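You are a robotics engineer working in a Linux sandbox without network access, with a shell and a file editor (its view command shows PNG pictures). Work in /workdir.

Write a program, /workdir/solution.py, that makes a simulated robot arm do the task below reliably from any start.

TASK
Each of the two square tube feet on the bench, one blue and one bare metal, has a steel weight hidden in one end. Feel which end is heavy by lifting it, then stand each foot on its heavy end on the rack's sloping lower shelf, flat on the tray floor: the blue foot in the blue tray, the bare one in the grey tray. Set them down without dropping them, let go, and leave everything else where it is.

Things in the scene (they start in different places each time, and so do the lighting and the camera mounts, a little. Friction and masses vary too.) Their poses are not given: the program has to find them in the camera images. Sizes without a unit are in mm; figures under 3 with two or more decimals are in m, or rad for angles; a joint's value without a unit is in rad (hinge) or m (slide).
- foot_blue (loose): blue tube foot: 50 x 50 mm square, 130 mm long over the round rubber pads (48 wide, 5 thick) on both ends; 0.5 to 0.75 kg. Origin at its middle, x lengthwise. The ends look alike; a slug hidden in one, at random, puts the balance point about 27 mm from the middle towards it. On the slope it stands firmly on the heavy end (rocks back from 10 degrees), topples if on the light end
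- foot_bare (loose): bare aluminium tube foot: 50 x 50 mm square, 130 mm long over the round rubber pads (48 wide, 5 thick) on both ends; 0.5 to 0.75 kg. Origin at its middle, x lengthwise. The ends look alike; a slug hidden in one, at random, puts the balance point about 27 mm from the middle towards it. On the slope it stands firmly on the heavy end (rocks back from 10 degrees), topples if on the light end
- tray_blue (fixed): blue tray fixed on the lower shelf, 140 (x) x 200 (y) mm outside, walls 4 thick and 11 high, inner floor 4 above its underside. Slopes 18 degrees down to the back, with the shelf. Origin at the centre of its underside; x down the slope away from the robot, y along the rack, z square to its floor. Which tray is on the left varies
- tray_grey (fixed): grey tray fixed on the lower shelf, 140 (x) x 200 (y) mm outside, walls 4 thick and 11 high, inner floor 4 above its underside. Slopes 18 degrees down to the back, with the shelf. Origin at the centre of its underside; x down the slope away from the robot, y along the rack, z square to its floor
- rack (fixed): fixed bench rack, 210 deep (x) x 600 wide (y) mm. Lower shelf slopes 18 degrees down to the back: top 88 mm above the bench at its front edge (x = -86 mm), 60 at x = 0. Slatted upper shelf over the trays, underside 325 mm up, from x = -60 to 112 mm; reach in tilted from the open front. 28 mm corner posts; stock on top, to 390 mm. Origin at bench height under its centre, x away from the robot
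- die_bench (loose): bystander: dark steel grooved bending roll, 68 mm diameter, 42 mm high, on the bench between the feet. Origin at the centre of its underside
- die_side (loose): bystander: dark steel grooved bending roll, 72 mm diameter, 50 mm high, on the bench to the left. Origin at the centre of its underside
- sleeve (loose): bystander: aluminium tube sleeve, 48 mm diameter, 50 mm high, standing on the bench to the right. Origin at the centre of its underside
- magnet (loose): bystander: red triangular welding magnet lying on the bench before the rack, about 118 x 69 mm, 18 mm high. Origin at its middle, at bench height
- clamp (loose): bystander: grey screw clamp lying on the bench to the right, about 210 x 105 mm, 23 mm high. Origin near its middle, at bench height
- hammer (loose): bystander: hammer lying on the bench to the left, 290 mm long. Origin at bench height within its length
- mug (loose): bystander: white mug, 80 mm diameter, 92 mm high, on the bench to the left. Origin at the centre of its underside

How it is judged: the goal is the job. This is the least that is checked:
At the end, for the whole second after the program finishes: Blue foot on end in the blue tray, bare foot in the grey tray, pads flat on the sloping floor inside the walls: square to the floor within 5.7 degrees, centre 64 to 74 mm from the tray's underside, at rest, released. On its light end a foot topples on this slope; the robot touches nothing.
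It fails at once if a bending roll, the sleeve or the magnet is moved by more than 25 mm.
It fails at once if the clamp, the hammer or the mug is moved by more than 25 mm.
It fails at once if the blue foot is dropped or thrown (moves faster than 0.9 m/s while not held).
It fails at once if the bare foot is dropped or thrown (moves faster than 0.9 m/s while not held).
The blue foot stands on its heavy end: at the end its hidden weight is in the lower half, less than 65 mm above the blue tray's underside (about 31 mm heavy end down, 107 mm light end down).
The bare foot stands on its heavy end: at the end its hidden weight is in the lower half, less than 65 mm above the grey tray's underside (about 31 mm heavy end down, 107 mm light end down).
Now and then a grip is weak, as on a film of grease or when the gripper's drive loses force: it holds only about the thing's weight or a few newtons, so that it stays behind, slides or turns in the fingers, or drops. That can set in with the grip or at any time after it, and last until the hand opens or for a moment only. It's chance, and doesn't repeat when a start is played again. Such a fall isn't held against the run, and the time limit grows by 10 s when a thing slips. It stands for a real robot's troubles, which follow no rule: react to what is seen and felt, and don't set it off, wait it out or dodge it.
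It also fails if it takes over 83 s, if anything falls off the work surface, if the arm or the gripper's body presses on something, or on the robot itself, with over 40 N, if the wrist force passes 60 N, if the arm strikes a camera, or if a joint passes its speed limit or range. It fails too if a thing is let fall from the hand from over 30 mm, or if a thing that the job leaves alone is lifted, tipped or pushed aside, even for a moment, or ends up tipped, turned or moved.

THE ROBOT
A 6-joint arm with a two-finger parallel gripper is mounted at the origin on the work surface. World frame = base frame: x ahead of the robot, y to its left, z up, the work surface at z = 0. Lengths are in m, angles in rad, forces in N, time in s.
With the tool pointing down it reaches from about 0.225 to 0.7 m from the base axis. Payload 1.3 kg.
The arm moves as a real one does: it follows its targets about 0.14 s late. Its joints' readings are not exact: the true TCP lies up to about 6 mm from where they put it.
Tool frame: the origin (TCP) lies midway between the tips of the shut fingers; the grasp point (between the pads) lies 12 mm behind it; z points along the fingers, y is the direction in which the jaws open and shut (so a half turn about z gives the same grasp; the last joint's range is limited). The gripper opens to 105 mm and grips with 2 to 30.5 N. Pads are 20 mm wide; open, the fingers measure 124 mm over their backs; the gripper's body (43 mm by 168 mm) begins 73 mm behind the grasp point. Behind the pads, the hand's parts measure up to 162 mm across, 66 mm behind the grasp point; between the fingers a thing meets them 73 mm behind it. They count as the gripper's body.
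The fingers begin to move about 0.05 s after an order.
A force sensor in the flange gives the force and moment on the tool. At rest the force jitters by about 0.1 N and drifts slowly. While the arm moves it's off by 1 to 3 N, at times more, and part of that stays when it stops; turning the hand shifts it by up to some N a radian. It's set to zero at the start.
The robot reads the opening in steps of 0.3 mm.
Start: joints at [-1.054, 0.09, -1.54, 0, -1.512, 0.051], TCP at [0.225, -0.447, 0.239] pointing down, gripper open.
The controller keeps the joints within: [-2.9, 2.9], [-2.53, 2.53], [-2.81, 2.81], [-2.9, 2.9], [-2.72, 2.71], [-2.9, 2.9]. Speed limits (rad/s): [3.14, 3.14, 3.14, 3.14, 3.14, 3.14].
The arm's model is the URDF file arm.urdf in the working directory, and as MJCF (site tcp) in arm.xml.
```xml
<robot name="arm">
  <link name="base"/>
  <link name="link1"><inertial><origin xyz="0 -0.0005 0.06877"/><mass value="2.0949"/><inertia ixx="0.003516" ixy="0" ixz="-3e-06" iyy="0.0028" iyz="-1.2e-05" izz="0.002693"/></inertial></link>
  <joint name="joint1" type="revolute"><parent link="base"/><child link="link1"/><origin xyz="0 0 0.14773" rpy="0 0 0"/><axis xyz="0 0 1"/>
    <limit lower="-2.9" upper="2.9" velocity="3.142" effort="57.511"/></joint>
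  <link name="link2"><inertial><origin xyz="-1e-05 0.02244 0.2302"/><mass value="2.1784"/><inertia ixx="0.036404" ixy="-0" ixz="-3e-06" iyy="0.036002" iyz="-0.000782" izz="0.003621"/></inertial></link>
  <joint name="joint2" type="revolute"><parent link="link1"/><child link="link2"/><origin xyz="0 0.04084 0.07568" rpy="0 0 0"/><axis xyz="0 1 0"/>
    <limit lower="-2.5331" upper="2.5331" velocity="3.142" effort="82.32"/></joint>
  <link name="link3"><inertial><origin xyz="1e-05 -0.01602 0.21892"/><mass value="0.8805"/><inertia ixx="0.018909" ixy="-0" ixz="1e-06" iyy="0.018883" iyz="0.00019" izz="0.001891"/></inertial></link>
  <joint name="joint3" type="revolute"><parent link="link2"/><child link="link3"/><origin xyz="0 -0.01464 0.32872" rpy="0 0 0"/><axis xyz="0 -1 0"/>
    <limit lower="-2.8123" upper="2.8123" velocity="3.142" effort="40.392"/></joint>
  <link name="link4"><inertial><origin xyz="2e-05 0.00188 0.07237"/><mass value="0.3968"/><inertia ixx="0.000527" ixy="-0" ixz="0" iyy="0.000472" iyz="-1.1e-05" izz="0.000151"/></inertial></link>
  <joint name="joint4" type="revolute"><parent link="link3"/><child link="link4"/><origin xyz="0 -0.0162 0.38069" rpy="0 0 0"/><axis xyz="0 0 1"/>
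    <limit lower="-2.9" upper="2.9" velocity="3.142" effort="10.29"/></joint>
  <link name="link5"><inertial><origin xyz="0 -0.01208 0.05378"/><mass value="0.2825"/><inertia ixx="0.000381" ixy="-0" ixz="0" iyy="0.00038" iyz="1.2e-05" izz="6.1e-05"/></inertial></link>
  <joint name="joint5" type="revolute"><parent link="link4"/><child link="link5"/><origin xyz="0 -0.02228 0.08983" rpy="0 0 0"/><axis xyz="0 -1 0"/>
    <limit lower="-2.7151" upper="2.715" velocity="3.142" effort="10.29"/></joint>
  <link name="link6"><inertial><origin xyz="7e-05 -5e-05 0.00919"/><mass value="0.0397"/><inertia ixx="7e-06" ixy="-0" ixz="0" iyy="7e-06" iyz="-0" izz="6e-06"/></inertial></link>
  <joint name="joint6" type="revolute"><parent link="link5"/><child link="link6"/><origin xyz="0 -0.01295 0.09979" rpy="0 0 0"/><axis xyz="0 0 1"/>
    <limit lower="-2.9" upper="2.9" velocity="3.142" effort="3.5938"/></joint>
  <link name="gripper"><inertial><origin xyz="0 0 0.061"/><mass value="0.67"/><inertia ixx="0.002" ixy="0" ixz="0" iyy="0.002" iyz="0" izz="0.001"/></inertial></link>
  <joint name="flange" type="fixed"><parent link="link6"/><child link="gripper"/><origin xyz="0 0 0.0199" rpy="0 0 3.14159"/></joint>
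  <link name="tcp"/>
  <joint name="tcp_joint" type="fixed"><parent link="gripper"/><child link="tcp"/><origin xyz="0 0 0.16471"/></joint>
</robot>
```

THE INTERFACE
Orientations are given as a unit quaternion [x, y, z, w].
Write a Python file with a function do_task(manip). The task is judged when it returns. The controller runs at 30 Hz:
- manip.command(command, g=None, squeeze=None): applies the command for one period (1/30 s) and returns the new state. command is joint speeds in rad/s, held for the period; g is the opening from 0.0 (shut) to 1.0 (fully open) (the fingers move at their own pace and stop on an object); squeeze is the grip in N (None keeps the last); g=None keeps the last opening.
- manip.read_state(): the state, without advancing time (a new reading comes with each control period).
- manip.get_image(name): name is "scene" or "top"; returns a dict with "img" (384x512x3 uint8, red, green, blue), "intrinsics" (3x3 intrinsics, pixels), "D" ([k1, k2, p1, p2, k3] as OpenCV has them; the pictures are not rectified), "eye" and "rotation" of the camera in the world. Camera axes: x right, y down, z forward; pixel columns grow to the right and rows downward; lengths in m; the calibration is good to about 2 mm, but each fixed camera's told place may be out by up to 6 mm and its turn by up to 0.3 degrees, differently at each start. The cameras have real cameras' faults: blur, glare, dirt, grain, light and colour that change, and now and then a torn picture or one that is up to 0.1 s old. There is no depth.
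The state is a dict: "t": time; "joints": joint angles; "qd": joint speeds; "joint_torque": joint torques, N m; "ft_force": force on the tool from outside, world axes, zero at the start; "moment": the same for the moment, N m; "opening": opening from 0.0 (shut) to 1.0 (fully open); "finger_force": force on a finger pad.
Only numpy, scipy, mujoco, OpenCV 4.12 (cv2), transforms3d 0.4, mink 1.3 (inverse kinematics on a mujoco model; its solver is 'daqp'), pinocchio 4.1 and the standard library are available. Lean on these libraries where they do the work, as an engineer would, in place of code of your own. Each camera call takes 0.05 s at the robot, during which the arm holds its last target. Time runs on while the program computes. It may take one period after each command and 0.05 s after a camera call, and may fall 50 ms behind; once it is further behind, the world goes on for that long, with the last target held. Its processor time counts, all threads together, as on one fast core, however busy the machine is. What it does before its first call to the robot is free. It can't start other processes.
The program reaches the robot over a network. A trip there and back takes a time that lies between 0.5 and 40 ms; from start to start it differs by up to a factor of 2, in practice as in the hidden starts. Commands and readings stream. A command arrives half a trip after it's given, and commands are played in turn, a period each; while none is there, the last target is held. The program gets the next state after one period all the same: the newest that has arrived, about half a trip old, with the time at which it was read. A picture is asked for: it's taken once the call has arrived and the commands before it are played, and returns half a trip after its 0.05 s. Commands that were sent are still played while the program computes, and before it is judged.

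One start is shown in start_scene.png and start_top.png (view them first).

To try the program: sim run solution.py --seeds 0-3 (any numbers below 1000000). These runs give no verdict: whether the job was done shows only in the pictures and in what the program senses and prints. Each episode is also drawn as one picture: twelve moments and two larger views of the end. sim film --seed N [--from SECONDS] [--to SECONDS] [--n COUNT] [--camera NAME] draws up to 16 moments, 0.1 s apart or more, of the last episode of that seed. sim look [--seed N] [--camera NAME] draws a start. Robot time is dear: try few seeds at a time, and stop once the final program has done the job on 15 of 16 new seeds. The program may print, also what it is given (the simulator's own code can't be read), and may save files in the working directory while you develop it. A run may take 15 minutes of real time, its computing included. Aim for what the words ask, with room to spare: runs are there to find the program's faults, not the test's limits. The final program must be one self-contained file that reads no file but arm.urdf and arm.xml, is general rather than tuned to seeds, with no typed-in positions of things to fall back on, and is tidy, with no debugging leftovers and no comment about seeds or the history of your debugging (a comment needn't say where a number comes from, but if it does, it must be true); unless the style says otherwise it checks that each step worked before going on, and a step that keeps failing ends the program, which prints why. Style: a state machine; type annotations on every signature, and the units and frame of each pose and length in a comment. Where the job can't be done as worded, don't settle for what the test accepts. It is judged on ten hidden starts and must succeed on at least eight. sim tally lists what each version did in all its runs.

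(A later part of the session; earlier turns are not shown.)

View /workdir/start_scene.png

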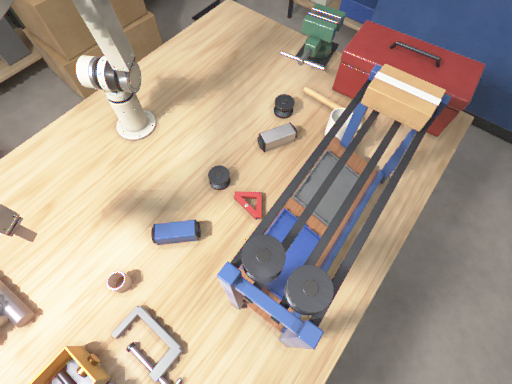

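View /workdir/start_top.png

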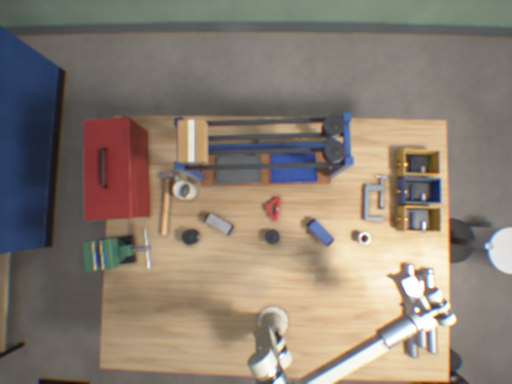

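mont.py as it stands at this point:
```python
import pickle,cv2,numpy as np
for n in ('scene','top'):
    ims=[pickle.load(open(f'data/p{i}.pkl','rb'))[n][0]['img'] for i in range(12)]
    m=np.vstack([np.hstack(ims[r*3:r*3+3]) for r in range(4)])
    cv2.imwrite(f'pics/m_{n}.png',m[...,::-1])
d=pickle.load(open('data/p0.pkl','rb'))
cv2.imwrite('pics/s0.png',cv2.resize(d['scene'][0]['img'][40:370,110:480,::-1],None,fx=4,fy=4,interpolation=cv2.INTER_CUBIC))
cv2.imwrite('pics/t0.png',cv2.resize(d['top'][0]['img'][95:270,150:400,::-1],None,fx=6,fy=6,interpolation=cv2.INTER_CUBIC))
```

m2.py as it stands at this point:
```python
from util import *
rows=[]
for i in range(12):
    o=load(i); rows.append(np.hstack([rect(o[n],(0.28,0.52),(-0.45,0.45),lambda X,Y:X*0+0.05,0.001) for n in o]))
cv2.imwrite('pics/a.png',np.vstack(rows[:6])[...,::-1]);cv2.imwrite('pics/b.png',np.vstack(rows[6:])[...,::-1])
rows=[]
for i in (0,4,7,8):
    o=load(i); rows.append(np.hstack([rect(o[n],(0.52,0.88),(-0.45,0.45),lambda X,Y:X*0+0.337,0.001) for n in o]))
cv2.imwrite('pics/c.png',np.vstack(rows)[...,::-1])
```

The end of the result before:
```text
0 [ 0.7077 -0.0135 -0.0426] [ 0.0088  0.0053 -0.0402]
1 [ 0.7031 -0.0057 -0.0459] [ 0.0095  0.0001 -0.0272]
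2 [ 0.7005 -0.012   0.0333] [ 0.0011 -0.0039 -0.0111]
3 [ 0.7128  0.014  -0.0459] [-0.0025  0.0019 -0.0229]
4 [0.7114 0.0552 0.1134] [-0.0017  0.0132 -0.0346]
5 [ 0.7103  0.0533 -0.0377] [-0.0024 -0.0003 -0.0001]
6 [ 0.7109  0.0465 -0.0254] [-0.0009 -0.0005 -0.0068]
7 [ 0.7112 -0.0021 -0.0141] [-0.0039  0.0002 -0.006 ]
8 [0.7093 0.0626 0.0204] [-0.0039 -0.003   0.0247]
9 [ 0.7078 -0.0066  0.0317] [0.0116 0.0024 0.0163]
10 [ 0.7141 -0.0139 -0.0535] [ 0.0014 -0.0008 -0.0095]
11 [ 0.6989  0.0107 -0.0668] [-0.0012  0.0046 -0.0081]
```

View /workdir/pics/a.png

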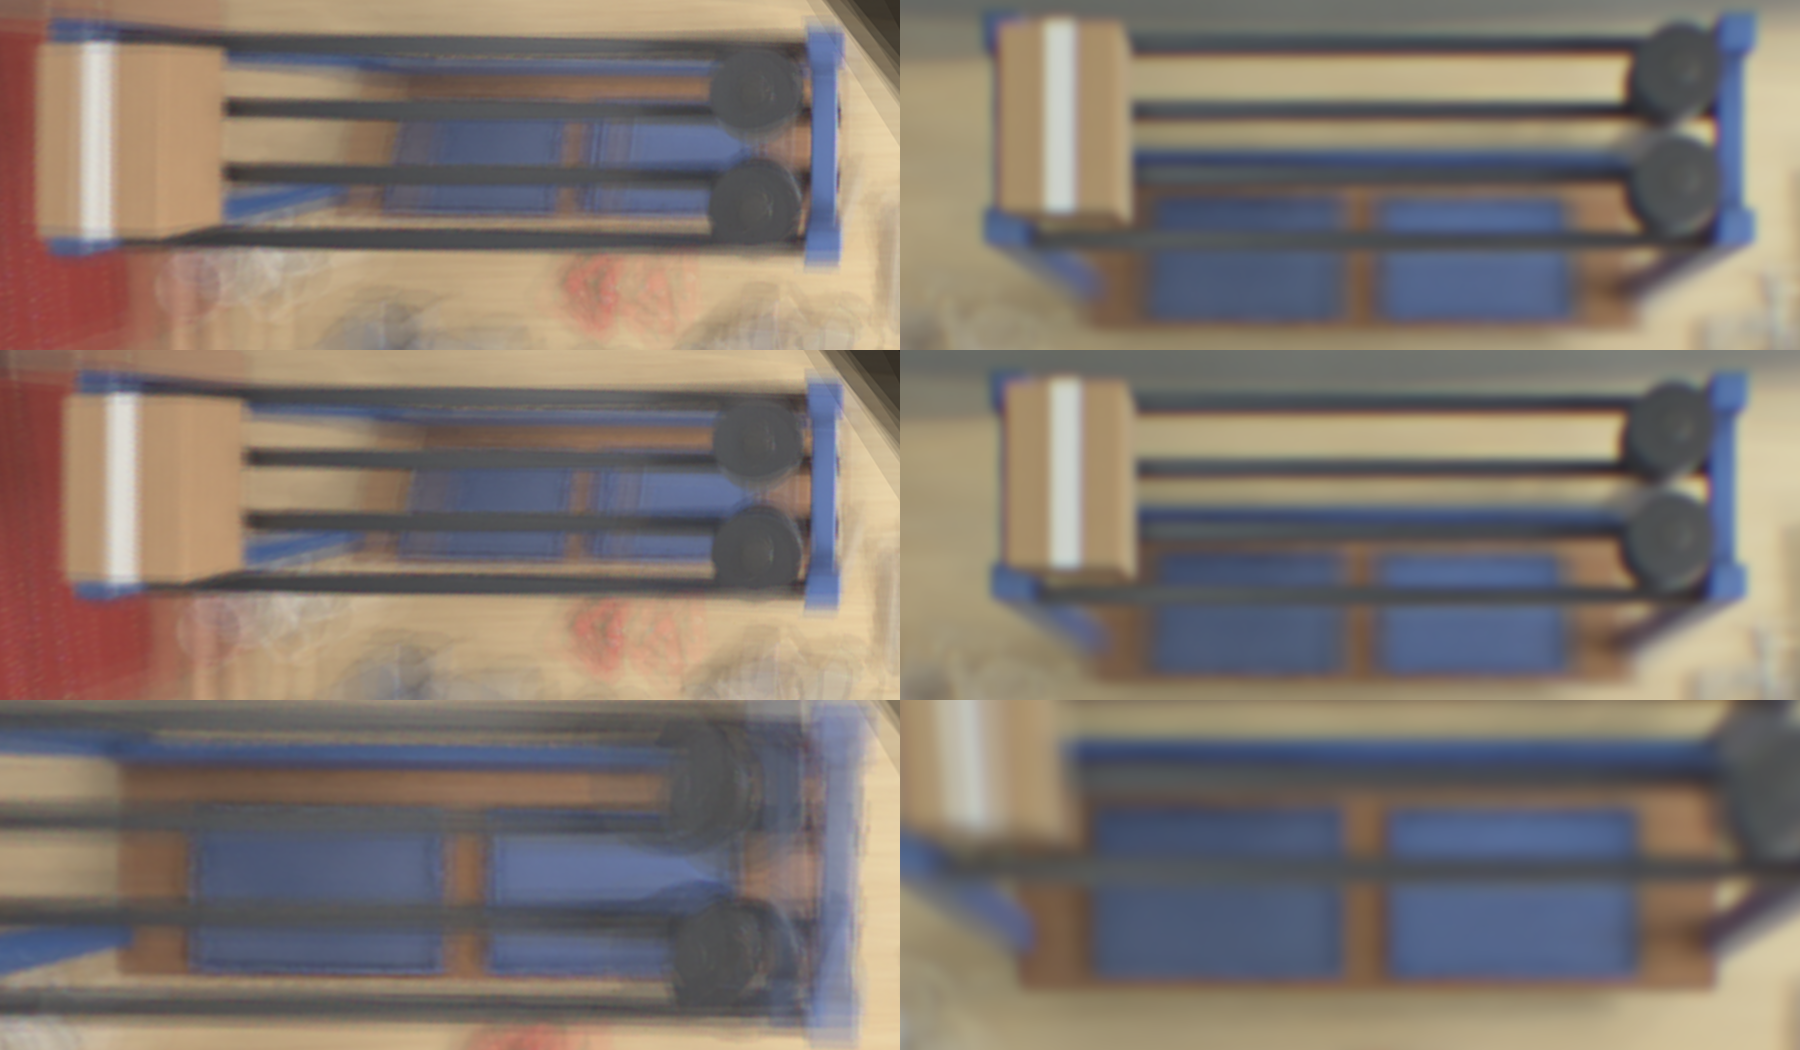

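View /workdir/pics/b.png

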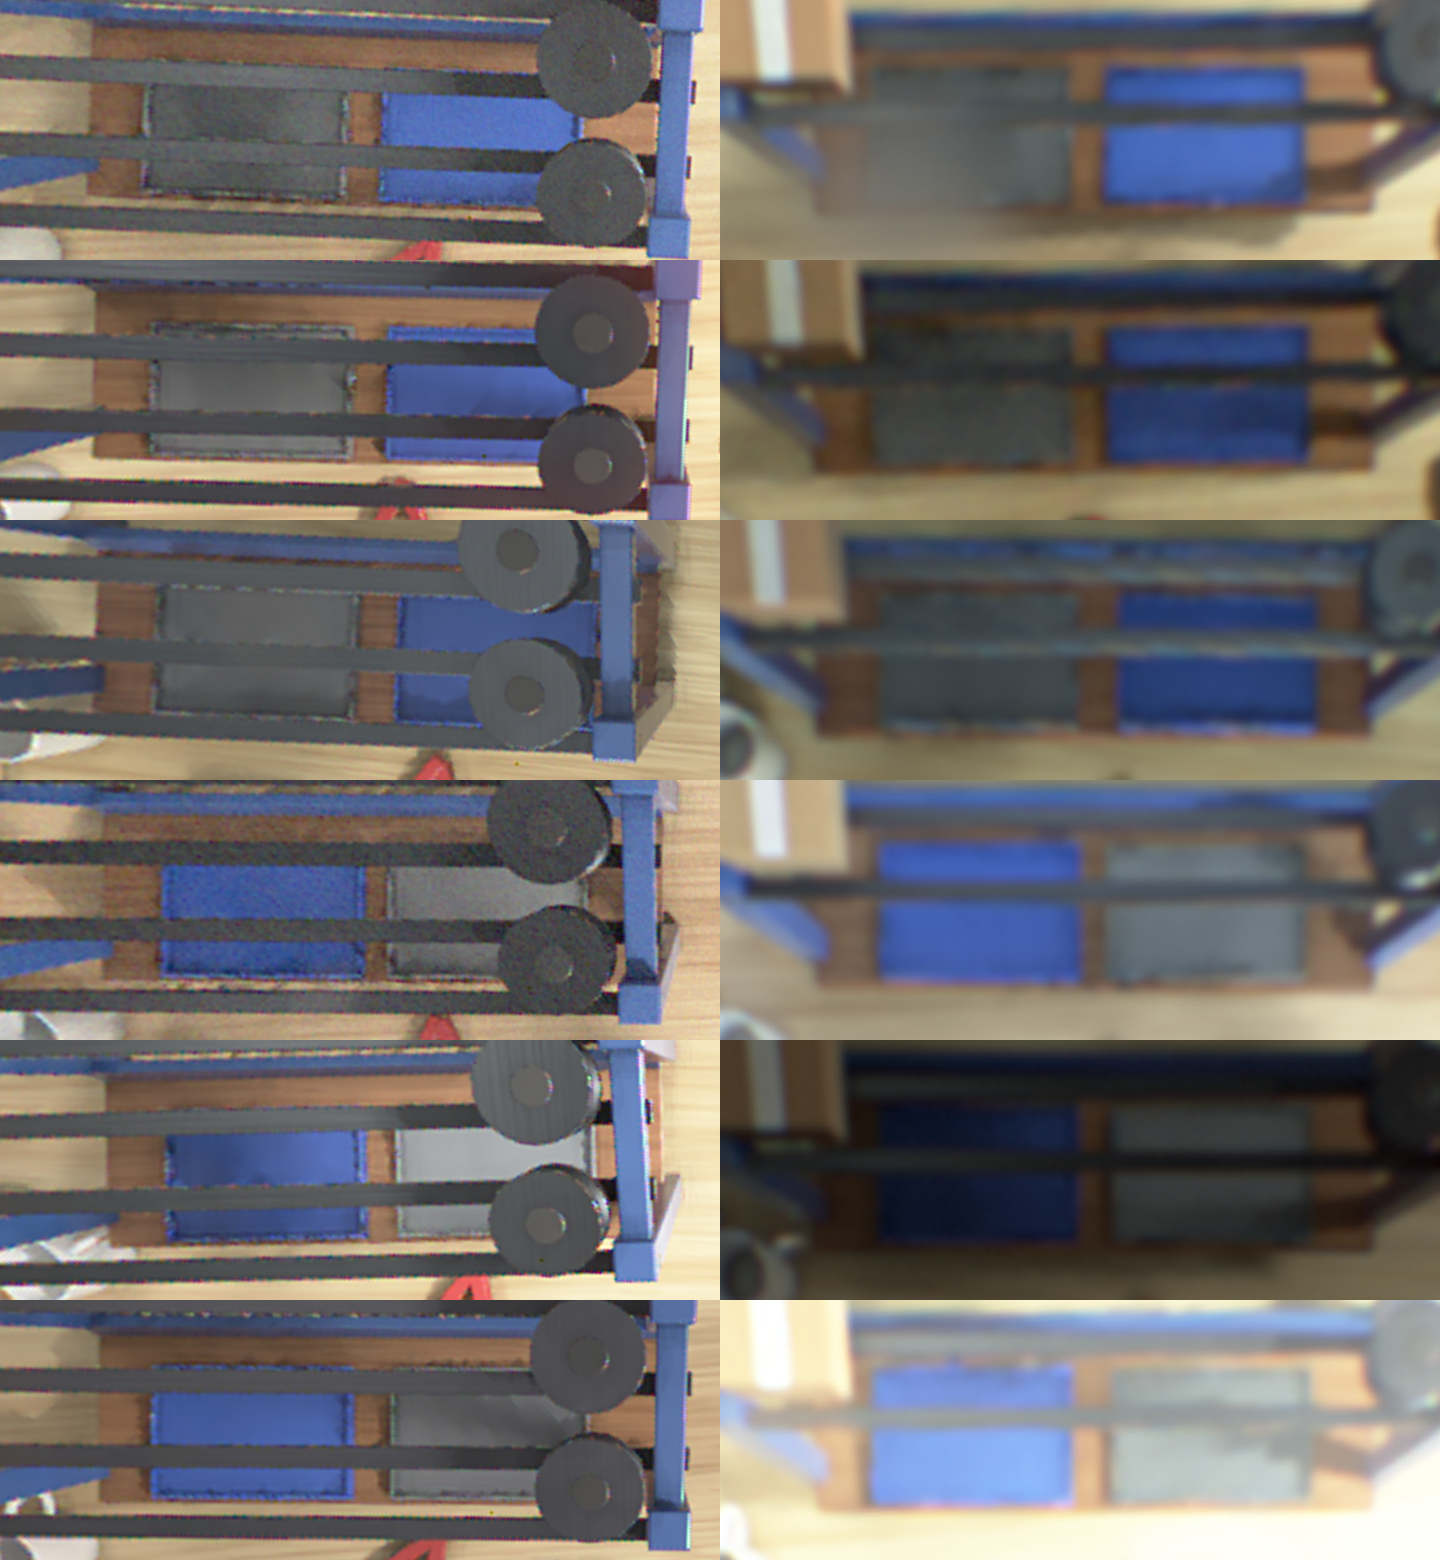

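```bash
cd /workdir; mkdir -p parts; cat > parts/head.py <<'E'
from __future__ import annotations

import itertools
from dataclasses import dataclass, field
from enum import Enum, auto
from typing import Any, Callable, Iterator, Sequence

import cv2
import mink
import mujoco
import numpy as np
from scipy.interpolate import CubicSpline
from scipy.spatial.transform import Rotation

cv2.setNumThreads(1)

Array = np.ndarray

# Foot frame: origin at its middle, x lengthwise. Lengths in m.
FOOT_HALF = np.array([0.065, 0.025, 0.025])   # half sizes over the pads
TUBE_HALF = np.array([0.059, 0.025, 0.025])   # half sizes without the pads
BALANCE = 0.027                               # middle to balance point

# Rack frame: origin on the bench under its centre, x away from the robot, z up. Lengths in m.
SLOPE = np.radians(18.0)                      # rad, lower shelf, down to the back
SHELF_Z = 0.060                               # top of the lower shelf at x = 0
SHELF_FRONT = -0.086                          # x of its front edge
SHELF_HALF_WIDTH = 0.272
SLAT_X = (-0.052, 0.0, 0.052, 0.104)          # centre lines of the upper shelf's slats
SLAT_Z = 0.331
SLAT_HALF = np.array([0.008, 0.165, 0.006])   # the stretch of a slat that the stock leaves in view
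RAIL_Y = 0.292                                # |y| of the blue side rails and the posts
RAIL_Z = 0.345
RAIL_HALF = np.array([0.064, 0.010, 0.008])

# Tray frame: origin at the centre of its underside, x down the slope, z square to it. Lengths in m.
TRAY_HALF = np.array([0.070, 0.100])
TRAY_FLOOR = 0.004
TRAY_RIM = 0.011


def pose(position: Sequence[float] | Array, rotation: Array | None = None) -> Array:
    """Homogeneous pose(s) from position(s) in m and rotation matrices, both in the same frame."""
    position = np.asarray(position, float)
    rotation = np.eye(3) if rotation is None else rotation
    out = np.zeros(np.broadcast_shapes(position.shape[:-1], rotation.shape[:-2]) + (4, 4))
    out[..., :3, :3], out[..., :3, 3], out[..., 3, 3] = rotation, position, 1.0
    return out


def turn(axis: str, angle: float | Array) -> Array:
    """Pose(s) turned by `angle` (rad) about one axis of the frame they are applied in."""
    vector = np.multiply.outer(angle, np.eye(3)["xyz".index(axis)])
    return pose(np.zeros(3), Rotation.from_rotvec(vector).as_matrix())


def apply(frames: Array, points: Array) -> Array:
    """Points (P, 3) in m, given in each of `frames` (..., 4, 4), in the frames' parent frame."""
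    return points @ np.swapaxes(frames[..., :3, :3], -1, -2) + frames[..., None, :3, 3]


def grid(*axes: Sequence[float] | Array) -> Array:
    """Every combination of the given values, one to a row."""
    return np.stack(np.meshgrid(*axes, indexing="ij"), -1).reshape(-1, len(axes)).astype(float)


def ramp(value: Array, low: float, high: float) -> Array:
    """0 below `low`, 1 above `high`, linear in between."""
    return np.clip((value - low) / (high - low), 0.0, 1.0)
E
cat > parts/vision.py <<'E'


# ---------------------------------------------------------------------------------- vision

class View:
    """A calibrated picture and the maps, little affected by lighting, that models are fitted to."""

    def __init__(self, shots: Sequence[dict[str, Any]], weight: float) -> None:
        shot = shots[-1]
        self.weight = weight                                      # share of a fit's score
        self.eye = np.asarray(shot["eye"], float)                 # m, world
        self.axes = Rotation.from_quat(shot["rotation"]).as_matrix()
        self.intrinsics = np.asarray(shot["intrinsics"], float)   # pixels
        self.radial = np.asarray(shot["D"], float)[[0, 1]]
        a, b, c = (s["img"] for s in shots)
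        median = np.maximum(np.minimum(a, b), np.minimum(np.maximum(a, b), c))  # drops a torn picture
        colour = np.log(cv2.GaussianBlur(median.astype(np.float32), (0, 0), 0.6) + 10.0)

        # Colours are taken relative to the bench, which fills most of the space the arm reaches.
        bench = grid(np.linspace(0.15, 0.55, 20), np.linspace(-0.4, 0.4, 30), [0.0])  # m, world
        colour -= np.median(self.sample(colour, self.project(bench)), axis=0)
        self.light = colour.mean(axis=2)
        self.blueness = colour[..., 2] - colour[..., 0]
        self.greenness = colour[..., 1] - 0.5 * (colour[..., 0] + colour[..., 2])
        self.edges = [self._structure(sigma) for sigma in (1.6, 0.5)]   # coarse, fine

    def _structure(self, sigma: float) -> Array:
        """Structure tensor (xx, xy, yy) of brightness and blueness after a blur of `sigma` pixels."""
        tensor = np.zeros(self.light.shape + (3,), np.float32)
        for channel in (self.light, 1.5 * self.blueness):
            smooth = cv2.GaussianBlur(channel, (0, 0), sigma)
            gx, gy = (cv2.Sobel(smooth, cv2.CV_32F, *d, scale=(1.0 + sigma) / 12.0) for d in ((1, 0), (0, 1)))
            tensor += cv2.merge([gx * gx, gx * gy, gy * gy])
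        return tensor

    def project(self, points: Array) -> Array:
        """Pixels of points (..., 3) given in m in the world frame."""
        local = ((points - self.eye) @ self.axes).astype(np.float32)
        x, y = local[..., 0] / local[..., 2], local[..., 1] / local[..., 2]
        r2 = x * x + y * y
        gain = 1.0 + r2 * (float(self.radial[0]) + r2 * float(self.radial[1]))
        (fx, _, cx), (_, fy, cy) = self.intrinsics[:2].tolist()
        return np.stack([fx * gain * x + cx, fy * gain * y + cy], -1)

    @staticmethod
    def sample(image: Array, pixels: Array) -> Array:
        """The image's values at `pixels` (..., 2); zero outside it."""
        count = pixels.size // 2
        padded = np.zeros((-(-count // 1024) * 1024, 2), np.float32)
        padded[:count] = pixels.reshape(-1, 2)
        values = cv2.remap(image, padded.reshape(-1, 1024, 2), None, cv2.INTER_LINEAR)
        return values.reshape(len(padded), -1)[:count].reshape(pixels.shape[:-1] + image.shape[2:])

    def at(self, image: Array, points: Array) -> Array:
        """The image's values where `points` (m, world) appear."""
        return self.sample(image, self.project(points))

    def edge_support(self, starts: Array, ends: Array, fine: bool, count: int = 6) -> Array:
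        """How clearly (0 to 1) the picture has an edge along each segment (m, world)."""
        a, b = self.project(starts), self.project(ends)
        along = b - a
        steps = ((np.arange(count) + 0.5) / count).astype(np.float32)[:, None]
        tensor = self.sample(self.edges[fine], a[..., None, :] + steps * along[..., None, :])
        along /= np.linalg.norm(along, axis=-1, keepdims=True) + 1e-6
        tx, ty = along[..., :1], along[..., 1:]
        across = ty * ty * tensor[..., 0] - 2 * tx * ty * tensor[..., 1] + tx * tx * tensor[..., 2]
        lengthwise = tensor[..., 0] + tensor[..., 2] - across
        strength = np.sqrt(np.maximum(across - lengthwise, 0.0))
        return (strength / (strength + 0.15)).mean(axis=-1)

    def box_support(self, frames: Array, half: Array, fine: bool, inner: float, count: int = 6) -> Array:
        """Edge support of boxes posed at `frames` (N, 4, 4; world) with half sizes `half` (m).

        Edges on the outline count fully; those between two visible faces count `inner` as much.
        """
        eye = np.einsum("nij,ni->nj", frames[:, :3, :3], self.eye - frames[:, :3, 3])   # m, box frame
        seen = (eye[:, None, :] * BOX_EDGE_SIDES > half).sum(axis=-1)
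        starts, ends = (apply(frames, corners * half) for corners in BOX_EDGE_ENDS)
        weights = np.choose(seen, [0.0, 1.0, inner]) * np.linalg.norm(
            self.project(ends) - self.project(starts), axis=-1)
        return (self.edge_support(starts, ends, fine, count) * weights).sum(-1) / weights.sum(-1)


# The twelve edges of the box with corners at +-1: their midpoints and their two ends.
BOX_EDGE_SIDES = np.array([p for p in grid(*[[-1, 0, 1]] * 3) if np.count_nonzero(p) == 2])
BOX_EDGE_ENDS = [np.where(BOX_EDGE_SIDES == 0, end, BOX_EDGE_SIDES) for end in (-1.0, 1.0)]


def climb(score: Callable[[Array], Array], start: Array, steps: Sequence[float], rounds: int) -> Array:
    """Pattern search: the pose near `start` (world) with the best score.

    `steps` are the first steps along (m) and about (rad) the pose's own axes; zero locks one.
    """
    moves = grid(*[[0.0, -s, s] if s else [0.0] for s in steps])
    moves = moves[np.count_nonzero(moves, axis=1) <= (3 if len(moves) <= 27 else 2)]
    for _ in range(rounds):
        for _ in range(6):
            tries = start @ pose(moves[:, :3], Rotation.from_rotvec(moves[:, 3:]).as_matrix())
            best = int(np.argmax(score(tries)))
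            start = tries[best]
            if best == 0:
                break
        moves = moves / 2.0
    return start


def rough_rack(views: Sequence[View]) -> Array:
    """Rack pose (world) to about 5 mm, by matching its dark slats and blue rails in plan."""
    cell = 0.004                                                        # m
    xs, ys = np.arange(0.25, 1.05, cell), np.arange(-0.7, 0.7, cell)    # m, world
    plan = grid(xs, ys, [SLAT_Z + SLAT_HALF[2]]).reshape(len(xs), len(ys), 3)
    dark = sum(v.weight * v.at(np.clip(-v.light, 0.0, 1.2), plan) for v in views)
    blue = sum(v.weight * v.at(np.clip(v.blueness, 0.0, 1.2), plan) for v in views)
    us, vs = np.arange(-0.16, 0.2, cell), np.arange(-0.36, 0.36, cell)  # m, template about the origin
    best = (-np.inf, np.eye(4))
    for yaw in np.arange(-0.3, 0.31, 0.03):
        x, y, _ = apply(turn("z", -yaw), grid(us, vs, [0.0])).T.reshape(3, len(us), len(vs))
        to_slat = np.abs(x[..., None] - SLAT_X).min(axis=-1)
        to_rail = np.abs(np.abs(y) - RAIL_Y)
        total = 0.0
        for image, offset, width, extent in (
                (dark, to_slat, SLAT_HALF[0], np.abs(y) < SLAT_HALF[1]),
                (blue, to_rail, RAIL_HALF[1], np.abs(x - np.mean(SLAT_X)) < 0.092)):
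            bar, beside = extent & (offset < width), extent & (offset >= width) & (offset < 3 * width)
            template = (bar / bar.sum() - beside / beside.sum()).astype(np.float32)
            total = total + cv2.matchTemplate(image, template, cv2.TM_CCORR)
        _, peak, _, (j, i) = cv2.minMaxLoc(total)
        if peak > best[0]:
            best = (peak, pose([xs[i] - us[0], ys[j] - vs[0], 0.0]) @ turn("z", yaw))
    return best[1]


def find_rack(views: Sequence[View]) -> tuple[Array, float]:
    """Rack pose (world) and the edge support (0 to 1) that it has."""
    front = SHELF_Z - SHELF_FRONT * np.tan(SLOPE)   # m, height of the lower shelf's front edge
    lip = np.array([[[SHELF_FRONT, y, front]] for y in (-SHELF_HALF_WIDTH, SHELF_HALF_WIDTH)])  # m, rack

    def score(racks: Array, fine: bool) -> Array:
        total = np.zeros(len(racks))
        for view in views:
            parts = [view.box_support(racks @ pose([x, 0, SLAT_Z]), SLAT_HALF, fine, 0.0, 16) for x in SLAT_X]
            parts += [view.box_support(racks @ pose([np.mean(SLAT_X), y, RAIL_Z]), RAIL_HALF, fine, 0.0, 10)
                      for y in (-RAIL_Y, RAIL_Y)]
            parts.append(view.edge_support(apply(racks, lip[0]), apply(racks, lip[1]), fine, 24)[:, 0])
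            total += view.weight * np.mean(parts, axis=0)
        return total

    rack = climb(lambda r: score(r, True), rough_rack(views), (0.003, 0.004, 0, 0, 0, 0.015), 3)
    return rack, float(score(rack[None], True)[0])


def find_trays(views: Sequence[View], rack: Array) -> dict[str, Array] | None:
    """Tray poses (world) by the colour of the foot that belongs in each; None if unclear."""
    shelf = rack @ pose([0.0, 0.0, SHELF_Z]) @ turn("y", SLOPE)
    hx, hy = TRAY_HALF
    rim = np.vstack([grid([-hx, hx], np.linspace(-0.9, 0.9, 14) * hy, [TRAY_RIM]),
                     grid(np.linspace(-0.9, 0.9, 14) * hx, [-hy, hy], [TRAY_RIM])])   # m, tray
    outward = 0.004 * np.sign(rim) * (np.abs(rim) == [hx, hy, 0.0])
    floor = grid(np.linspace(-0.8, 0.8, 9) * hx, np.linspace(-0.8, 0.8, 9) * hy, [TRAY_FLOOR])
    found = []
    for side in (-1.0, 1.0):
        places = grid(np.arange(-0.024, 0.02, 0.002), side * np.arange(hy, SHELF_HALF_WIDTH - hy, 0.002), [0.0])
        trays = shelf @ pose(places)
        contrast = sum(v.weight * np.clip(v.at(v.blueness, apply(trays, rim - outward))
                                          - v.at(v.blueness, apply(trays, rim + outward)), -0.1, 0.4).mean(-1)
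                       for v in views)   # either tray is bluer than the wooden shelf around it
        tray = trays[np.argmax(contrast)]
        found.append((sum(v.weight * np.percentile(v.at(v.blueness, apply(tray, floor)), 70) for v in views), tray))
    (grey_tint, grey), (blue_tint, blue) = sorted(found, key=lambda item: item[0])
    return {"blue": blue, "bare": grey} if blue_tint - grey_tint > 0.2 else None


def paint(view: View, colour: str) -> Array:
    """How well (0 to 1) each pixel matches the side of the foot of that colour."""
    if colour == "blue":
        return ramp(view.blueness, 0.45, 0.85).astype(np.float32)
    return (ramp(view.blueness, 0.03, 0.2) * ramp(-view.blueness, -0.85, -0.6)
            * ramp(view.light, -0.95, -0.6)).astype(np.float32)


def foot_score(views: Sequence[View], paints: Sequence[Array], feet: Array, fine: bool) -> Array:
    """How well (0 to 1) a foot at each of the poses `feet` (N, 4, 4; world) explains the pictures."""
    stations = np.linspace(-0.048, 0.048, 5)   # m, along the foot
    sides = np.vstack([grid(stations, [-0.014, 0.014], [z]) for z in (-0.025, 0.025)]
                      + [grid(stations, [y], [-0.014, 0.014]) for y in (-0.025, 0.025)])   # m, foot
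    normals = np.array([[0, 0, -1], [0, 0, 1], [0, -1, 0], [0, 1, 0]])
    pads = np.vstack([grid([x], [-0.01, 0.01], [-0.01, 0.01]) for x in (-0.063, 0.063)])
    lips = np.vstack([grid([x], [-0.008, 0.008], [0.0]) for x in (-0.0625, 0.0625)])
    total = np.zeros(len(feet))
    for view, painted in zip(views, paints):
        eye = np.einsum("nij,ni->nj", feet[:, :3, :3], view.eye - feet[:, :3, 3])
        eye /= np.linalg.norm(eye, axis=1, keepdims=True)   # direction to the camera, foot frame
        facing = np.maximum(eye @ normals.T, 0.0) ** 3 + 1e-6
        pixels = view.project(apply(feet, sides))
        tint = (view.sample(painted, pixels).reshape(-1, 4, 10).mean(-1) * facing).sum(-1) / facing.sum(-1)
        body = (view.sample(view.light, pixels).reshape(-1, 4, 10).mean(-1) * facing).sum(-1) / facing.sum(-1)
        # A pad is darker than the tube; the near side of its rim shows even when its face doesn't.
        near = eye * [0.0, 1.0, 1.0]
        near *= 0.022 / (np.linalg.norm(near, axis=1, keepdims=True) + 1e-6)
        rims = apply(feet @ pose(near), lips)
        shade = view.at(view.light, rims).reshape(-1, 2, 2).mean(-1)
        faces = view.at(view.light, apply(feet, pads)).reshape(-1, 2, 4).mean(-1)
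        shade = np.where(eye[:, :1] * [-1.0, 1.0] > 0.3, faces, shade)
        dark = ramp(np.maximum(body[:, None], -0.3) - shade, 0.0, 0.8).mean(-1)
        outline = view.box_support(feet, TUBE_HALF, fine, 0.5)
        total += view.weight * (0.6 * outline + 0.25 * tint + 0.15 * dark)
    return total


def find_foot(views: Sequence[View], colour: str, plane: Array, spots: Array,
              standing: bool) -> tuple[Array, float]:
    """Best pose (world) and score of a foot lying or standing on `plane` (world, z its normal).

    `spots` (N, 2) are the places to try, in m in the plane's frame.
    """
    paints = [paint(v, colour) for v in views]
    rest = pose([0, 0, FOOT_HALF[0]]) @ turn("y", np.pi / 2) if standing else pose([0, 0, FOOT_HALF[2]])
    bases = plane @ pose(np.pad(spots, ((0, 0), (0, 1))))
    middles = (bases @ rest)[:, :3, 3]
    tint = sum(v.weight * v.at(cv2.blur(p, (5, 5)), middles) for v, p in zip(views, paints))
    likely = np.argsort(-tint)[:max(20, min(900, np.count_nonzero(tint > 0.35)))]
    yaws = np.arange(0.0, np.pi / (2 if standing else 1), np.pi / 12)
    feet = (bases[likely, None] @ turn("z", yaws) @ rest).reshape(-1, 4, 4)

    # A cheap test along the foot's axis thins the candidates before the full score is taken.
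    axis = apply(feet, grid([-0.045, -0.025, 0.025, 0.045], [0.0], [0.0]))
    along = sum(v.weight * v.at(p, axis).mean(-1) for v, p in zip(views, paints))
    feet = feet[np.argsort(-along)[:3000]]
    scores = foot_score(views, paints, feet, False)
    steps = (0, 0.004, 0.004, 0.12, 0, 0) if standing else (0.004, 0.004, 0, 0, 0, 0.1)
    fits = []
    for _ in range(4):
        foot = feet[np.argmax(scores)]
        scores[np.linalg.norm(feet[:, :3, 3] - foot[:3, 3], axis=1) < 0.015] = 0.0
        foot = climb(lambda f: foot_score(views, paints, f, True), foot, steps, 4)
        fits.append((foot, float(foot_score(views, paints, foot[None], True)[0])))
    return max(fits, key=lambda fit: fit[1])
E
cat > tv.py <<'E'
import pickle,time,sys,glob
exec(open('parts/head.py').read()+open('parts/vision.py').read())
def draw(im,v,T,half,col,s,o=(0,0)):
    for a,b in zip(*[v.project(apply(T,c*half)) for c in BOX_EDGE_ENDS]):
        cv2.line(im,tuple(((a-o+.5)*s).astype(int).tolist()),tuple(((b-o+.5)*s).astype(int).tolist()),col,1,cv2.LINE_AA)
if __name__=='__main__':
  tiles=[]
  for i in range(12):
    d=pickle.load(open(f'data/p{i}.pkl','rb')); t0=time.process_time()
    views=[View(d['scene'][:3],.65),View(d['top'][:3],.35)]; t1=time.process_time()
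    rack,s=find_rack(views); tr=find_trays(views,rack); t2=time.process_time()
    spots=grid(np.arange(0.1,0.75,.007),np.arange(-.6,.6,.007)); loc=apply(np.linalg.inv(rack),np.pad(spots,((0,0),(0,1))))
    spots=spots[(loc[:,0]<-0.1)&(np.hypot(*spots.T)>.2)&(np.hypot(*spots.T)<.7)]
    F={c:find_foot(views,c,np.eye(4),spots,False) for c in tr}; t3=time.process_time()
    print(i,rack[:2,3].round(3),round(np.arctan2(rack[1,0],rack[0,0]),3),round(s,2),[(np.linalg.inv(rack)@t)[:2,3].round(3) for t in tr.values()],[(f[:2,3].round(3),round(s,2)) for f,s in F.values()],np.round([t1-t0,t2-t1,t3-t2],2))
    print('   rival',[(round(find_foot(views,c,np.eye(4),spots[np.linalg.norm(spots-F[c][0][:2,3],axis=1)>.09],False)[1],2),round(find_foot(views,c,np.eye(4),spots,True)[1],2)) for c in tr], 'single',[[ (np.linalg.inv(F[c][0])@find_foot([v],c,np.eye(4),spots[np.linalg.norm(spots-F[c][0][:2,3],axis=1)<.02],False)[0])[:2,3].round(3) for v in views] for c in tr])
    o=np.array([135,90]);im=cv2.resize(d['scene'][0]['img'][90:340,135:385,::-1],None,fx=2,fy=2,interpolation=cv2.INTER_CUBIC); v=views[0]
    for c in tr:
        col=(255,255,0) if c=='blue' else (0,255,0)
        draw(im,v,F[c][0],TUBE_HALF,col,2,o); draw(im,v,tr[c]@pose([0,0,.011]),np.array([.07,.1,0]),col,2,o)
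    for x in SLAT_X: draw(im,v,rack@pose([x,0,SLAT_Z]),SLAT_HALF,(0,0,255),2,o)
    draw(im,v,rack@pose([.026,-RAIL_Y,RAIL_Z]),RAIL_HALF,(0,0,255),2,o)
    tiles.append(im)
  cv2.imwrite('pics/a.png',np.vstack([np.hstack(tiles[r*4:r*4+4]) for r in range(3)]))
E
OMP_NUM_THREADS=1 OPENBLAS_NUM_THREADS=1 python tv.py
```

View /workdir/pics/a.png

```text
0 [ 0.708 -0.02 ] -0.071 0.42 [array([-0.017, -0.112]), array([-0.017,  0.12 ])] [(array([0.41 , 0.249]), 0.69), (array([ 0.433, -0.243]), 0.63)] [0.14 0.19 0.38]
   rival [(0.28, 0.53), (0.37, 0.43)] single [[array([0.002, 0.002]), array([-0.005, -0.004])], [array([-0.001,  0.001]), array([ 0.01 , -0.002])]]
1 [ 0.703 -0.011] -0.06 0.44 [array([-0.013, -0.12 ]), array([-0.013,  0.114])] [(array([0.444, 0.221]), 0.65), (array([ 0.445, -0.231]), 0.63)] [0.06 0.19 0.37]
   rival [(0.22, 0.35), (0.48, 0.47)] single [[array([ 0.001, -0.   ]), array([-0.006,  0.   ])], [array([0.   , 0.001]), array([-0.008, -0.004])]]
2 [ 0.701 -0.018] 0.019 0.47 [array([-0.017, -0.13 ]), array([-0.015,  0.106])] [(array([ 0.445, -0.207]), 0.66), (array([0.441, 0.242]), 0.63)] [0.05 0.17 0.32]
   rival [(0.34, 0.36), (0.45, 0.46)] single [[array([-0.   , -0.001]), array([-0.002,  0.002])], [array([ 0.   , -0.002]), array([-0.001,  0.001])]]
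3 [0.711 0.008] -0.06 0.45 [array([-0.015, -0.12 ]), array([-0.017,  0.108])] [(array([0.446, 0.271]), 0.69), (array([ 0.453, -0.253]), 0.63)] [0.04 0.16 0.38]
   rival [(0.35, 0.4), (0.39, 0.49)] single [[array([ 0.001, -0.002]), array([-0.002,  0.002])], [array([ 0.   , -0.001]), array([0.   , 0.001])]]
4 [0.708 0.051] 0.075 0.37 [array([-0.019, -0.128]), array([-0.023,  0.108])] [(array([ 0.435, -0.25 ]), 0.55), (array([0.449, 0.208]), 0.57)] [0.04 0.17 0.34]
   rival [(0.27, 0.35), (0.52, 0.43)] single [[array([-0.   , -0.001]), array([0.004, 0.01 ])], [array([-0.003, -0.   ]), array([0.005, 0.001])]]
5 [0.708 0.046] -0.045 0.47 [array([-0.015, -0.122]), array([-0.015,  0.116])] [(array([0.432, 0.226]), 0.66), (array([ 0.448, -0.212]), 0.64)] [0.04 0.18 0.37]
   rival [(0.34, 0.36), (0.42, 0.49)] single [[array([ 0.001, -0.002]), array([0.001, 0.004])], [array([0.002, 0.   ]), array([-0.002, -0.002])]]
6 [0.713 0.036] -0.03 0.47 [array([-0.015,  0.108]), array([-0.017, -0.116])] [(array([ 0.435, -0.211]), 0.67), (array([0.46 , 0.258]), 0.57)] [0.04 0.16 0.32]
   rival [(0.3, 0.38), (0.41, 0.45)] single [[array([-0.,  0.]), array([ 0.004, -0.002])], [array([ 0.   , -0.001]), array([0.001, 0.004])]]
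7 [ 0.709 -0.008] -0.011 0.47 [array([-0.011,  0.114]), array([-0.015, -0.128])] [(array([0.459, 0.254]), 0.61), (array([ 0.424, -0.192]), 0.69)] [0.06 0.32 0.49]
   rival [(0.24, 0.33), (0.55, 0.46)] single [[array([0.002, 0.002]), array([-0.004, -0.002])], [array([0., 0.]), array([-0.002, -0.001])]]
8 [0.71  0.052] 0.049 0.49 [array([-0.015,  0.106]), array([-0.017, -0.124])] [(array([0.426, 0.25 ]), 0.69), (array([ 0.446, -0.218]), 0.68)] [0.04 0.17 0.37]
   rival [(0.3, 0.43), (0.46, 0.44)] single [[array([-0.002, -0.002]), array([0.003, 0.006])], [array([-0.   , -0.001]), array([0.005, 0.002])]]
9 [ 0.708 -0.014] 0.052 0.43 [array([-0.004,  0.118]), array([-0.006, -0.122])] [(array([0.451, 0.272]), 0.61), (array([ 0.447, -0.238]), 0.53)] [0.04 0.17 0.35]
   rival [(0.29, 0.52), (0.32, 0.43)] single [[array([0.002, 0.002]), array([-0.004, -0.008])], [array([-0.001,  0.005]), array([ 0.002, -0.006])]]
10 [ 0.717 -0.021] -0.053 0.45 [array([-0.015, -0.114]), array([-0.013,  0.106])] [(array([0.45 , 0.259]), 0.69), (array([ 0.45 , -0.253]), 0.62)] [0.04 0.18 0.41]
   rival [(0.29, 0.36), (0.42, 0.48)] single [[array([0.001, 0.   ]), array([-0.003, -0.001])], [array([-0., -0.]), array([-0.004,  0.003])]]
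11 [0.699 0.007] -0.068 0.45 [array([-0.017,  0.114]), array([-0.017, -0.124])] [(array([0.418, 0.19 ]), 0.54), (array([ 0.434, -0.2  ]), 0.53)] [0.04 0.27 0.62]
   rival [(0.33, 0.3), (0.52, 0.4)] single [[array([-0.002, -0.003]), array([0.002, 0.004])], [array([0., 0.]), array([-0.002,  0.001])]]
```

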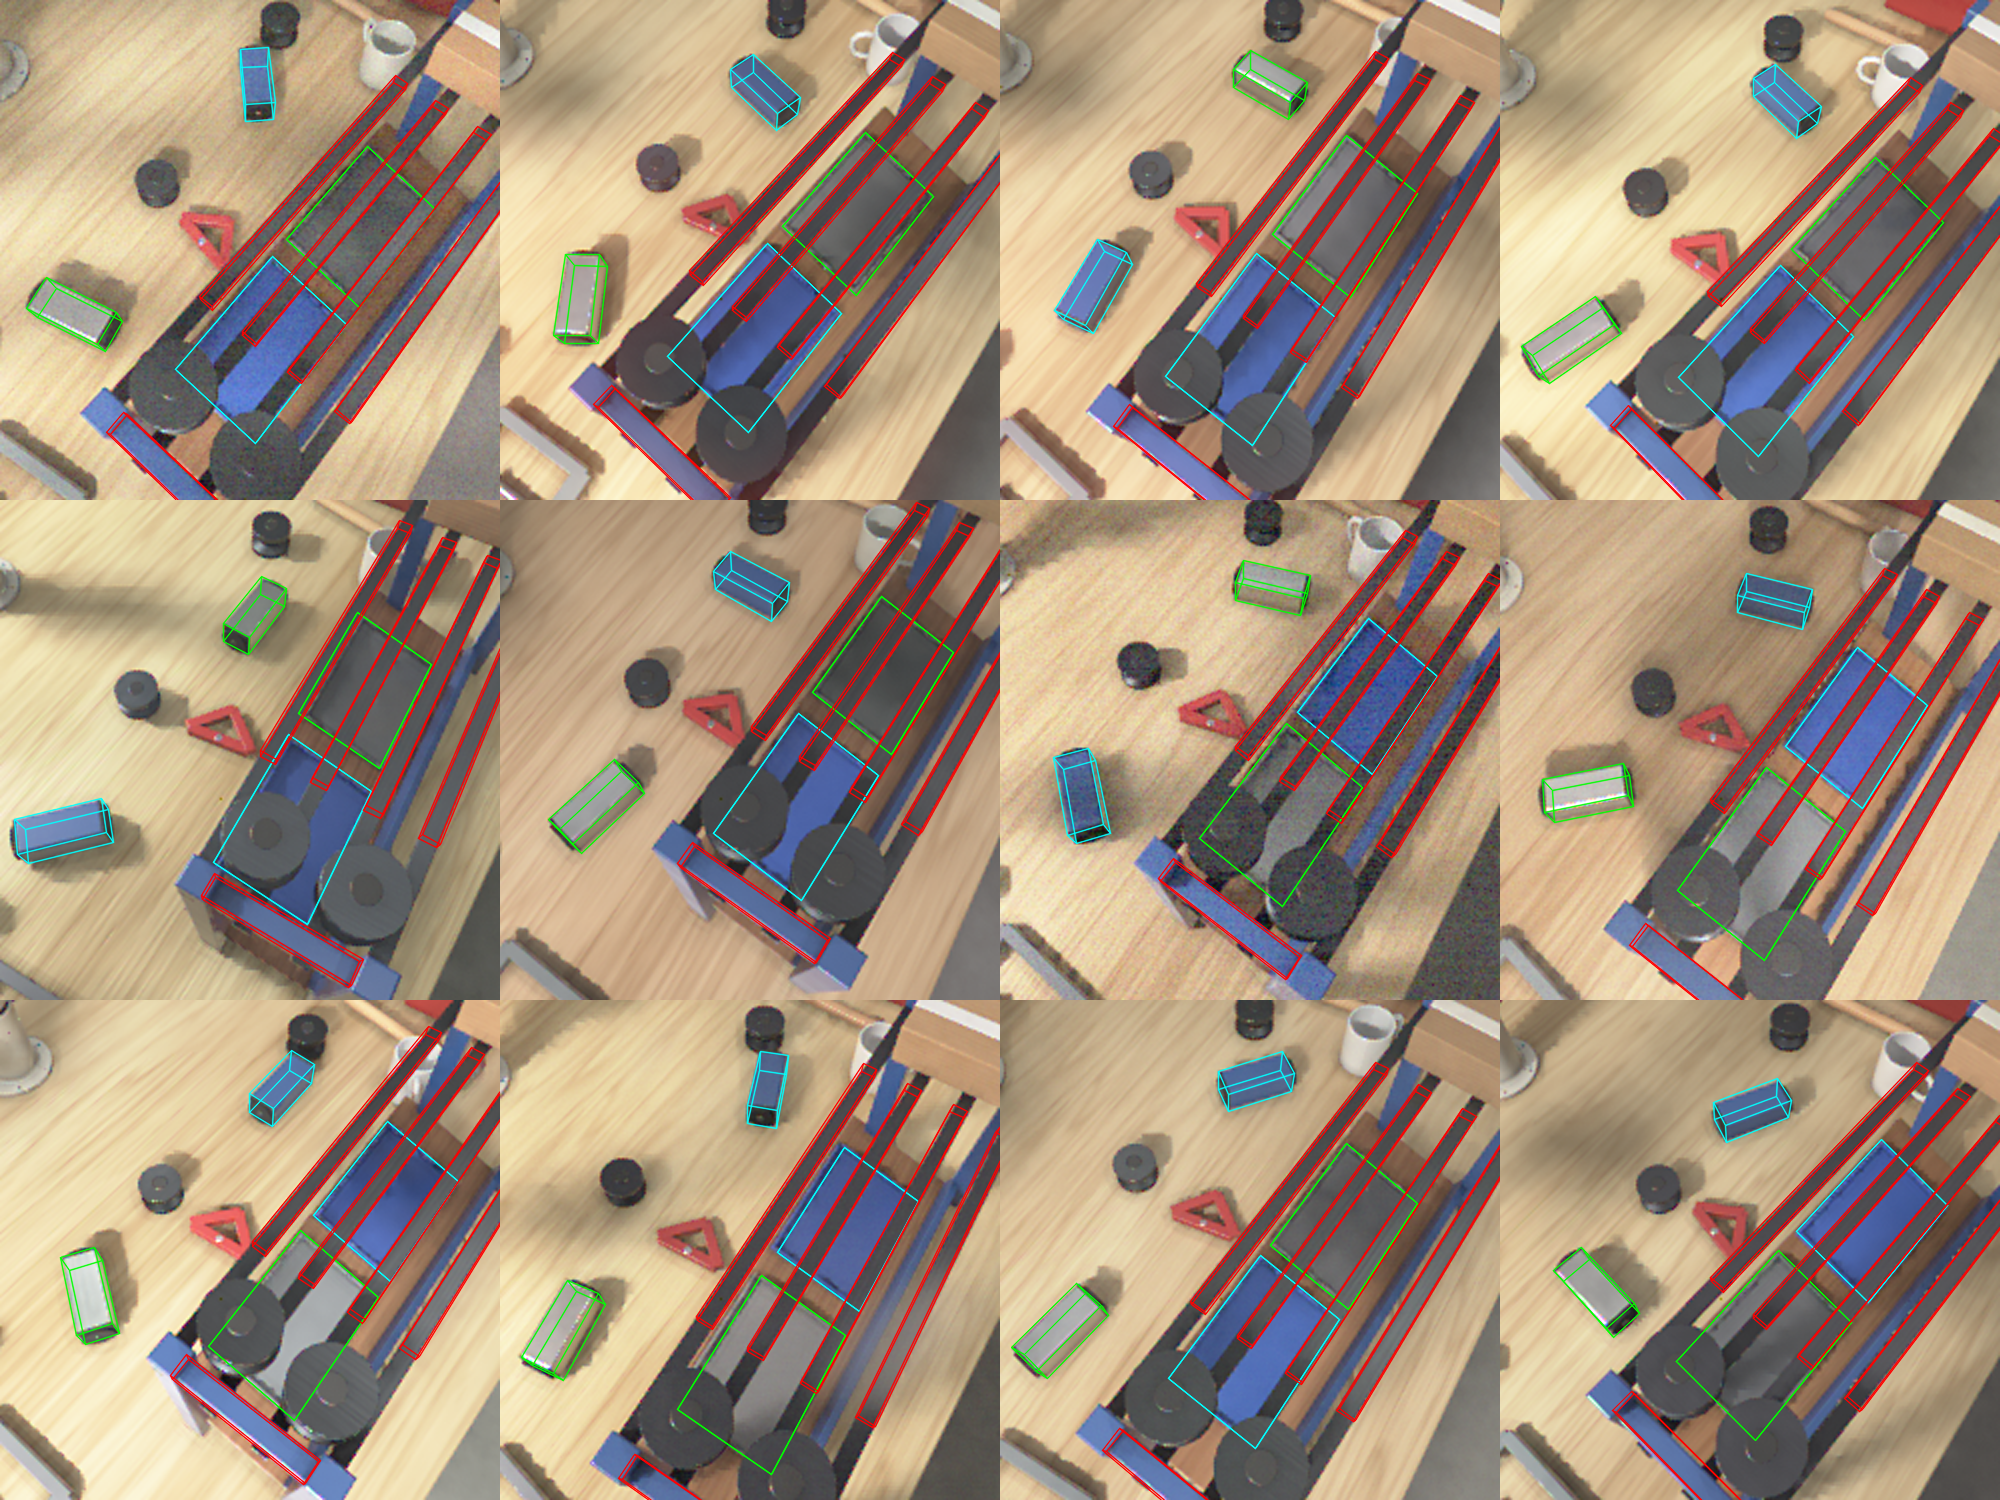

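```bash
cd /workdir; cat > k.py <<'E'
exec(open('parts/head.py').read())
from scipy.optimize import least_squares
m=mujoco.MjModel.from_xml_path('arm.xml'); d=mujoco.MjData(m)
def fk(q):
    d.qpos[:]=q; mujoco.mj_kinematics(m,d); return pose(d.site_xpos[0],d.site_xmat[0].reshape(3,3))@pose([0,0,-.012])
def ik(T,q):
    def e(q):
        F=fk(q); return np.r_[F[:3,3]-T[:3,3],.3*Rotation.from_matrix(F[:3,:3]@T[:3,:3].T).as_rotvec()]
    r=least_squares(e,q); return (r.x+np.pi)%(2*np.pi)-np.pi,r.cost
np.set_printoptions(precision=2,suppress=True,linewidth=150)
print(fk([-1.054, 0.09, -1.54, 0, -1.512, 0.051])); print(fk([0, 0.09, -1.54, 0, -1.512, 0.0]))
down=np.array([[1,0,0],[0,-1,0],[0,0,-1.]])
print(ik(pose([.44,.24,.025],down),[.5,.5,-1.5,0,-1,0]))
for y in (0.17,0.115,0.06):
  tray=pose([.695,y,.065])@turn('y',SLOPE)
  for tilt in (0,15,30):
    for psi in (-20,0,20,35):
      T=tray@pose([0,0,.069])@turn('z',np.radians(psi))@turn('y',np.pi/2+np.radians(tilt))
      q,c=ik(T,[.2,.3,-2,0,.3,0]); fk(q)
      print(y,tilt,psi,q,round(c,6),d.xpos[5])
E
python k.py
```

```text
[[ 0.45 -0.89 -0.    0.22]
 [-0.89 -0.45  0.   -0.45]
 [-0.    0.   -1.    0.25]
 [ 0.    0.    0.    1.  ]]
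[[ 1.    0.   -0.    0.5 ]
 [ 0.   -1.    0.   -0.03]
 [-0.   -0.   -1.    0.25]
 [ 0.    0.    0.    1.  ]]
(array([ 0.55,  0.3 , -1.81,  0.  , -1.03,  0.55]), np.float64(4.1313413942032266e-27))
0.17 0 -20 [ 0.47  0.55 -1.76 -1.87 -0.84 -0.93] 0.0 [0.47 0.26 0.2 ]
0.17 0 0 [ 0.38  0.41 -1.82  0.87  0.48  2.45] 0.0 [0.46 0.18 0.22]
0.17 0 20 [ 0.21  0.41 -1.93 -0.32  0.48 -2.79] 0.0 [0.47 0.09 0.21]
0.17 0 35 [ 0.05  0.48 -1.88 -0.93  0.73 -2.33] 0.0 [0.5  0.02 0.19]
0.17 15 -20 [ 0.47  0.5  -1.67 -1.38 -0.72 -1.39] 0.0 [0.5  0.26 0.26]
0.17 15 0 [ 0.31  0.36 -1.84 -1.72 -0.26 -1.25] 0.0 [0.48 0.17 0.27]
0.17 15 20 [ 0.16  0.35 -1.86 -1.19  0.22 -1.96] 0.0 [0.5  0.08 0.26]
0.17 15 35 [ 0.03  0.43 -1.64  1.39 -0.57  1.63] 0.0 [0.54 0.02 0.28]
0.17 30 -20 [ 0.45  0.53 -1.49 -0.85 -0.8  -1.89] 0.0 [0.54 0.26 0.32]
0.17 30 0 [ 0.23  0.4  -1.56  2.8   0.48  0.48] 0.0 [0.54 0.16 0.34]
0.17 30 20 [ 0.09  0.39 -1.65 -2.54  0.44 -0.66] 0.0 [0.55 0.08 0.32]
0.17 30 35 [ 0.09  0.47 -1.48  0.8  -0.68  2.21] 0.0 [0.58 0.04 0.33]
0.115 0 -20 [ 0.37  0.49 -1.85 -1.99 -0.78 -0.87] 0.0 [0.47 0.2  0.2 ]
0.115 0 0 [ 0.28  0.38 -1.88  0.67  0.44  2.61] 0.0 [0.46 0.13 0.22]
0.115 0 20 [ 0.09  0.39 -1.96 -0.54  0.54 -2.64] 0.0 [0.47 0.03 0.21]
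0.115 0 35 [-0.07  0.49 -1.88 -1.06  0.8  -2.27] 0.0 [ 0.5  -0.03  0.19]
0.115 15 -20 [ 0.38  0.44 -1.75 -1.45 -0.64 -1.37] 0.0 [0.5  0.2  0.26]
0.115 15 0 [ 0.19  0.32 -1.89 -1.93 -0.17 -1.1 ] 0.0 [0.48 0.11 0.27]
0.115 15 20 [ 0.05  0.34 -1.89 -1.34  0.31 -1.88] 0.0 [0.5  0.03 0.26]
0.115 15 35 [-0.07  0.44 -1.64  1.36 -0.66  1.6 ] 0.0 [ 0.54 -0.03  0.28]
0.115 30 -20 [ 0.37  0.47 -1.57 -0.85 -0.72 -1.94] 0.0 [0.54 0.2  0.32]
0.115 30 0 [ 0.13  0.36 -1.62  2.93  0.43  0.29] 0.0 [0.54 0.1  0.34]
0.115 30 20 [-0.    0.38 -1.68 -2.44  0.48 -0.83] 0.0 [0.54 0.02 0.32]
0.115 30 35 [-0.01  0.46 -1.48  0.83 -0.75  2.11] 0.0 [ 0.58 -0.01  0.33]
0.06 0 -20 [ 0.26  0.44 -1.91 -2.12 -0.71 -0.79] 0.0 [0.47 0.14 0.2 ]
0.06 0 0 [ 0.18  0.35 -1.93  0.42  0.42  2.81] 0.0 [0.46 0.07 0.22]
0.06 0 20 [-0.04  0.39 -1.97 -0.73  0.6  -2.52] 0.0 [ 0.47 -0.02  0.2 ]
0.06 0 35 [-0.18  0.51 -1.86 -1.18  0.87 -2.22] 0.0 [ 0.5  -0.09  0.19]
0.06 15 -20 [ 0.27  0.39 -1.82 -1.52 -0.56 -1.35] 0.0 [0.5  0.15 0.26]
0.06 15 0 [ 0.04  0.3  -1.9  -2.5  -0.06 -0.62] 0.0 [0.48 0.05 0.27]
0.06 15 20 [-0.07  0.34 -1.89 -1.46  0.4  -1.83] 0.0 [ 0.5  -0.03  0.26]
0.06 15 35 [-0.17  0.45 -1.62  1.33 -0.75  1.58] 0.0 [ 0.54 -0.09  0.28]
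0.06 30 -20 [ 0.28  0.43 -1.63 -0.84 -0.65 -2.  ] 0.0 [0.54 0.15 0.32]
0.06 30 0 [ 0.03  0.34 -1.67  3.09  0.4   0.06] 0.0 [0.53 0.05 0.33]
0.06 30 20 [-0.1   0.38 -1.69 -2.36  0.54 -0.97] 0.0 [ 0.54 -0.03  0.32]
0.06 30 35 [-0.11  0.48 -1.47  0.85 -0.82  2.04] 0.0 [ 0.58 -0.07  0.33]
```

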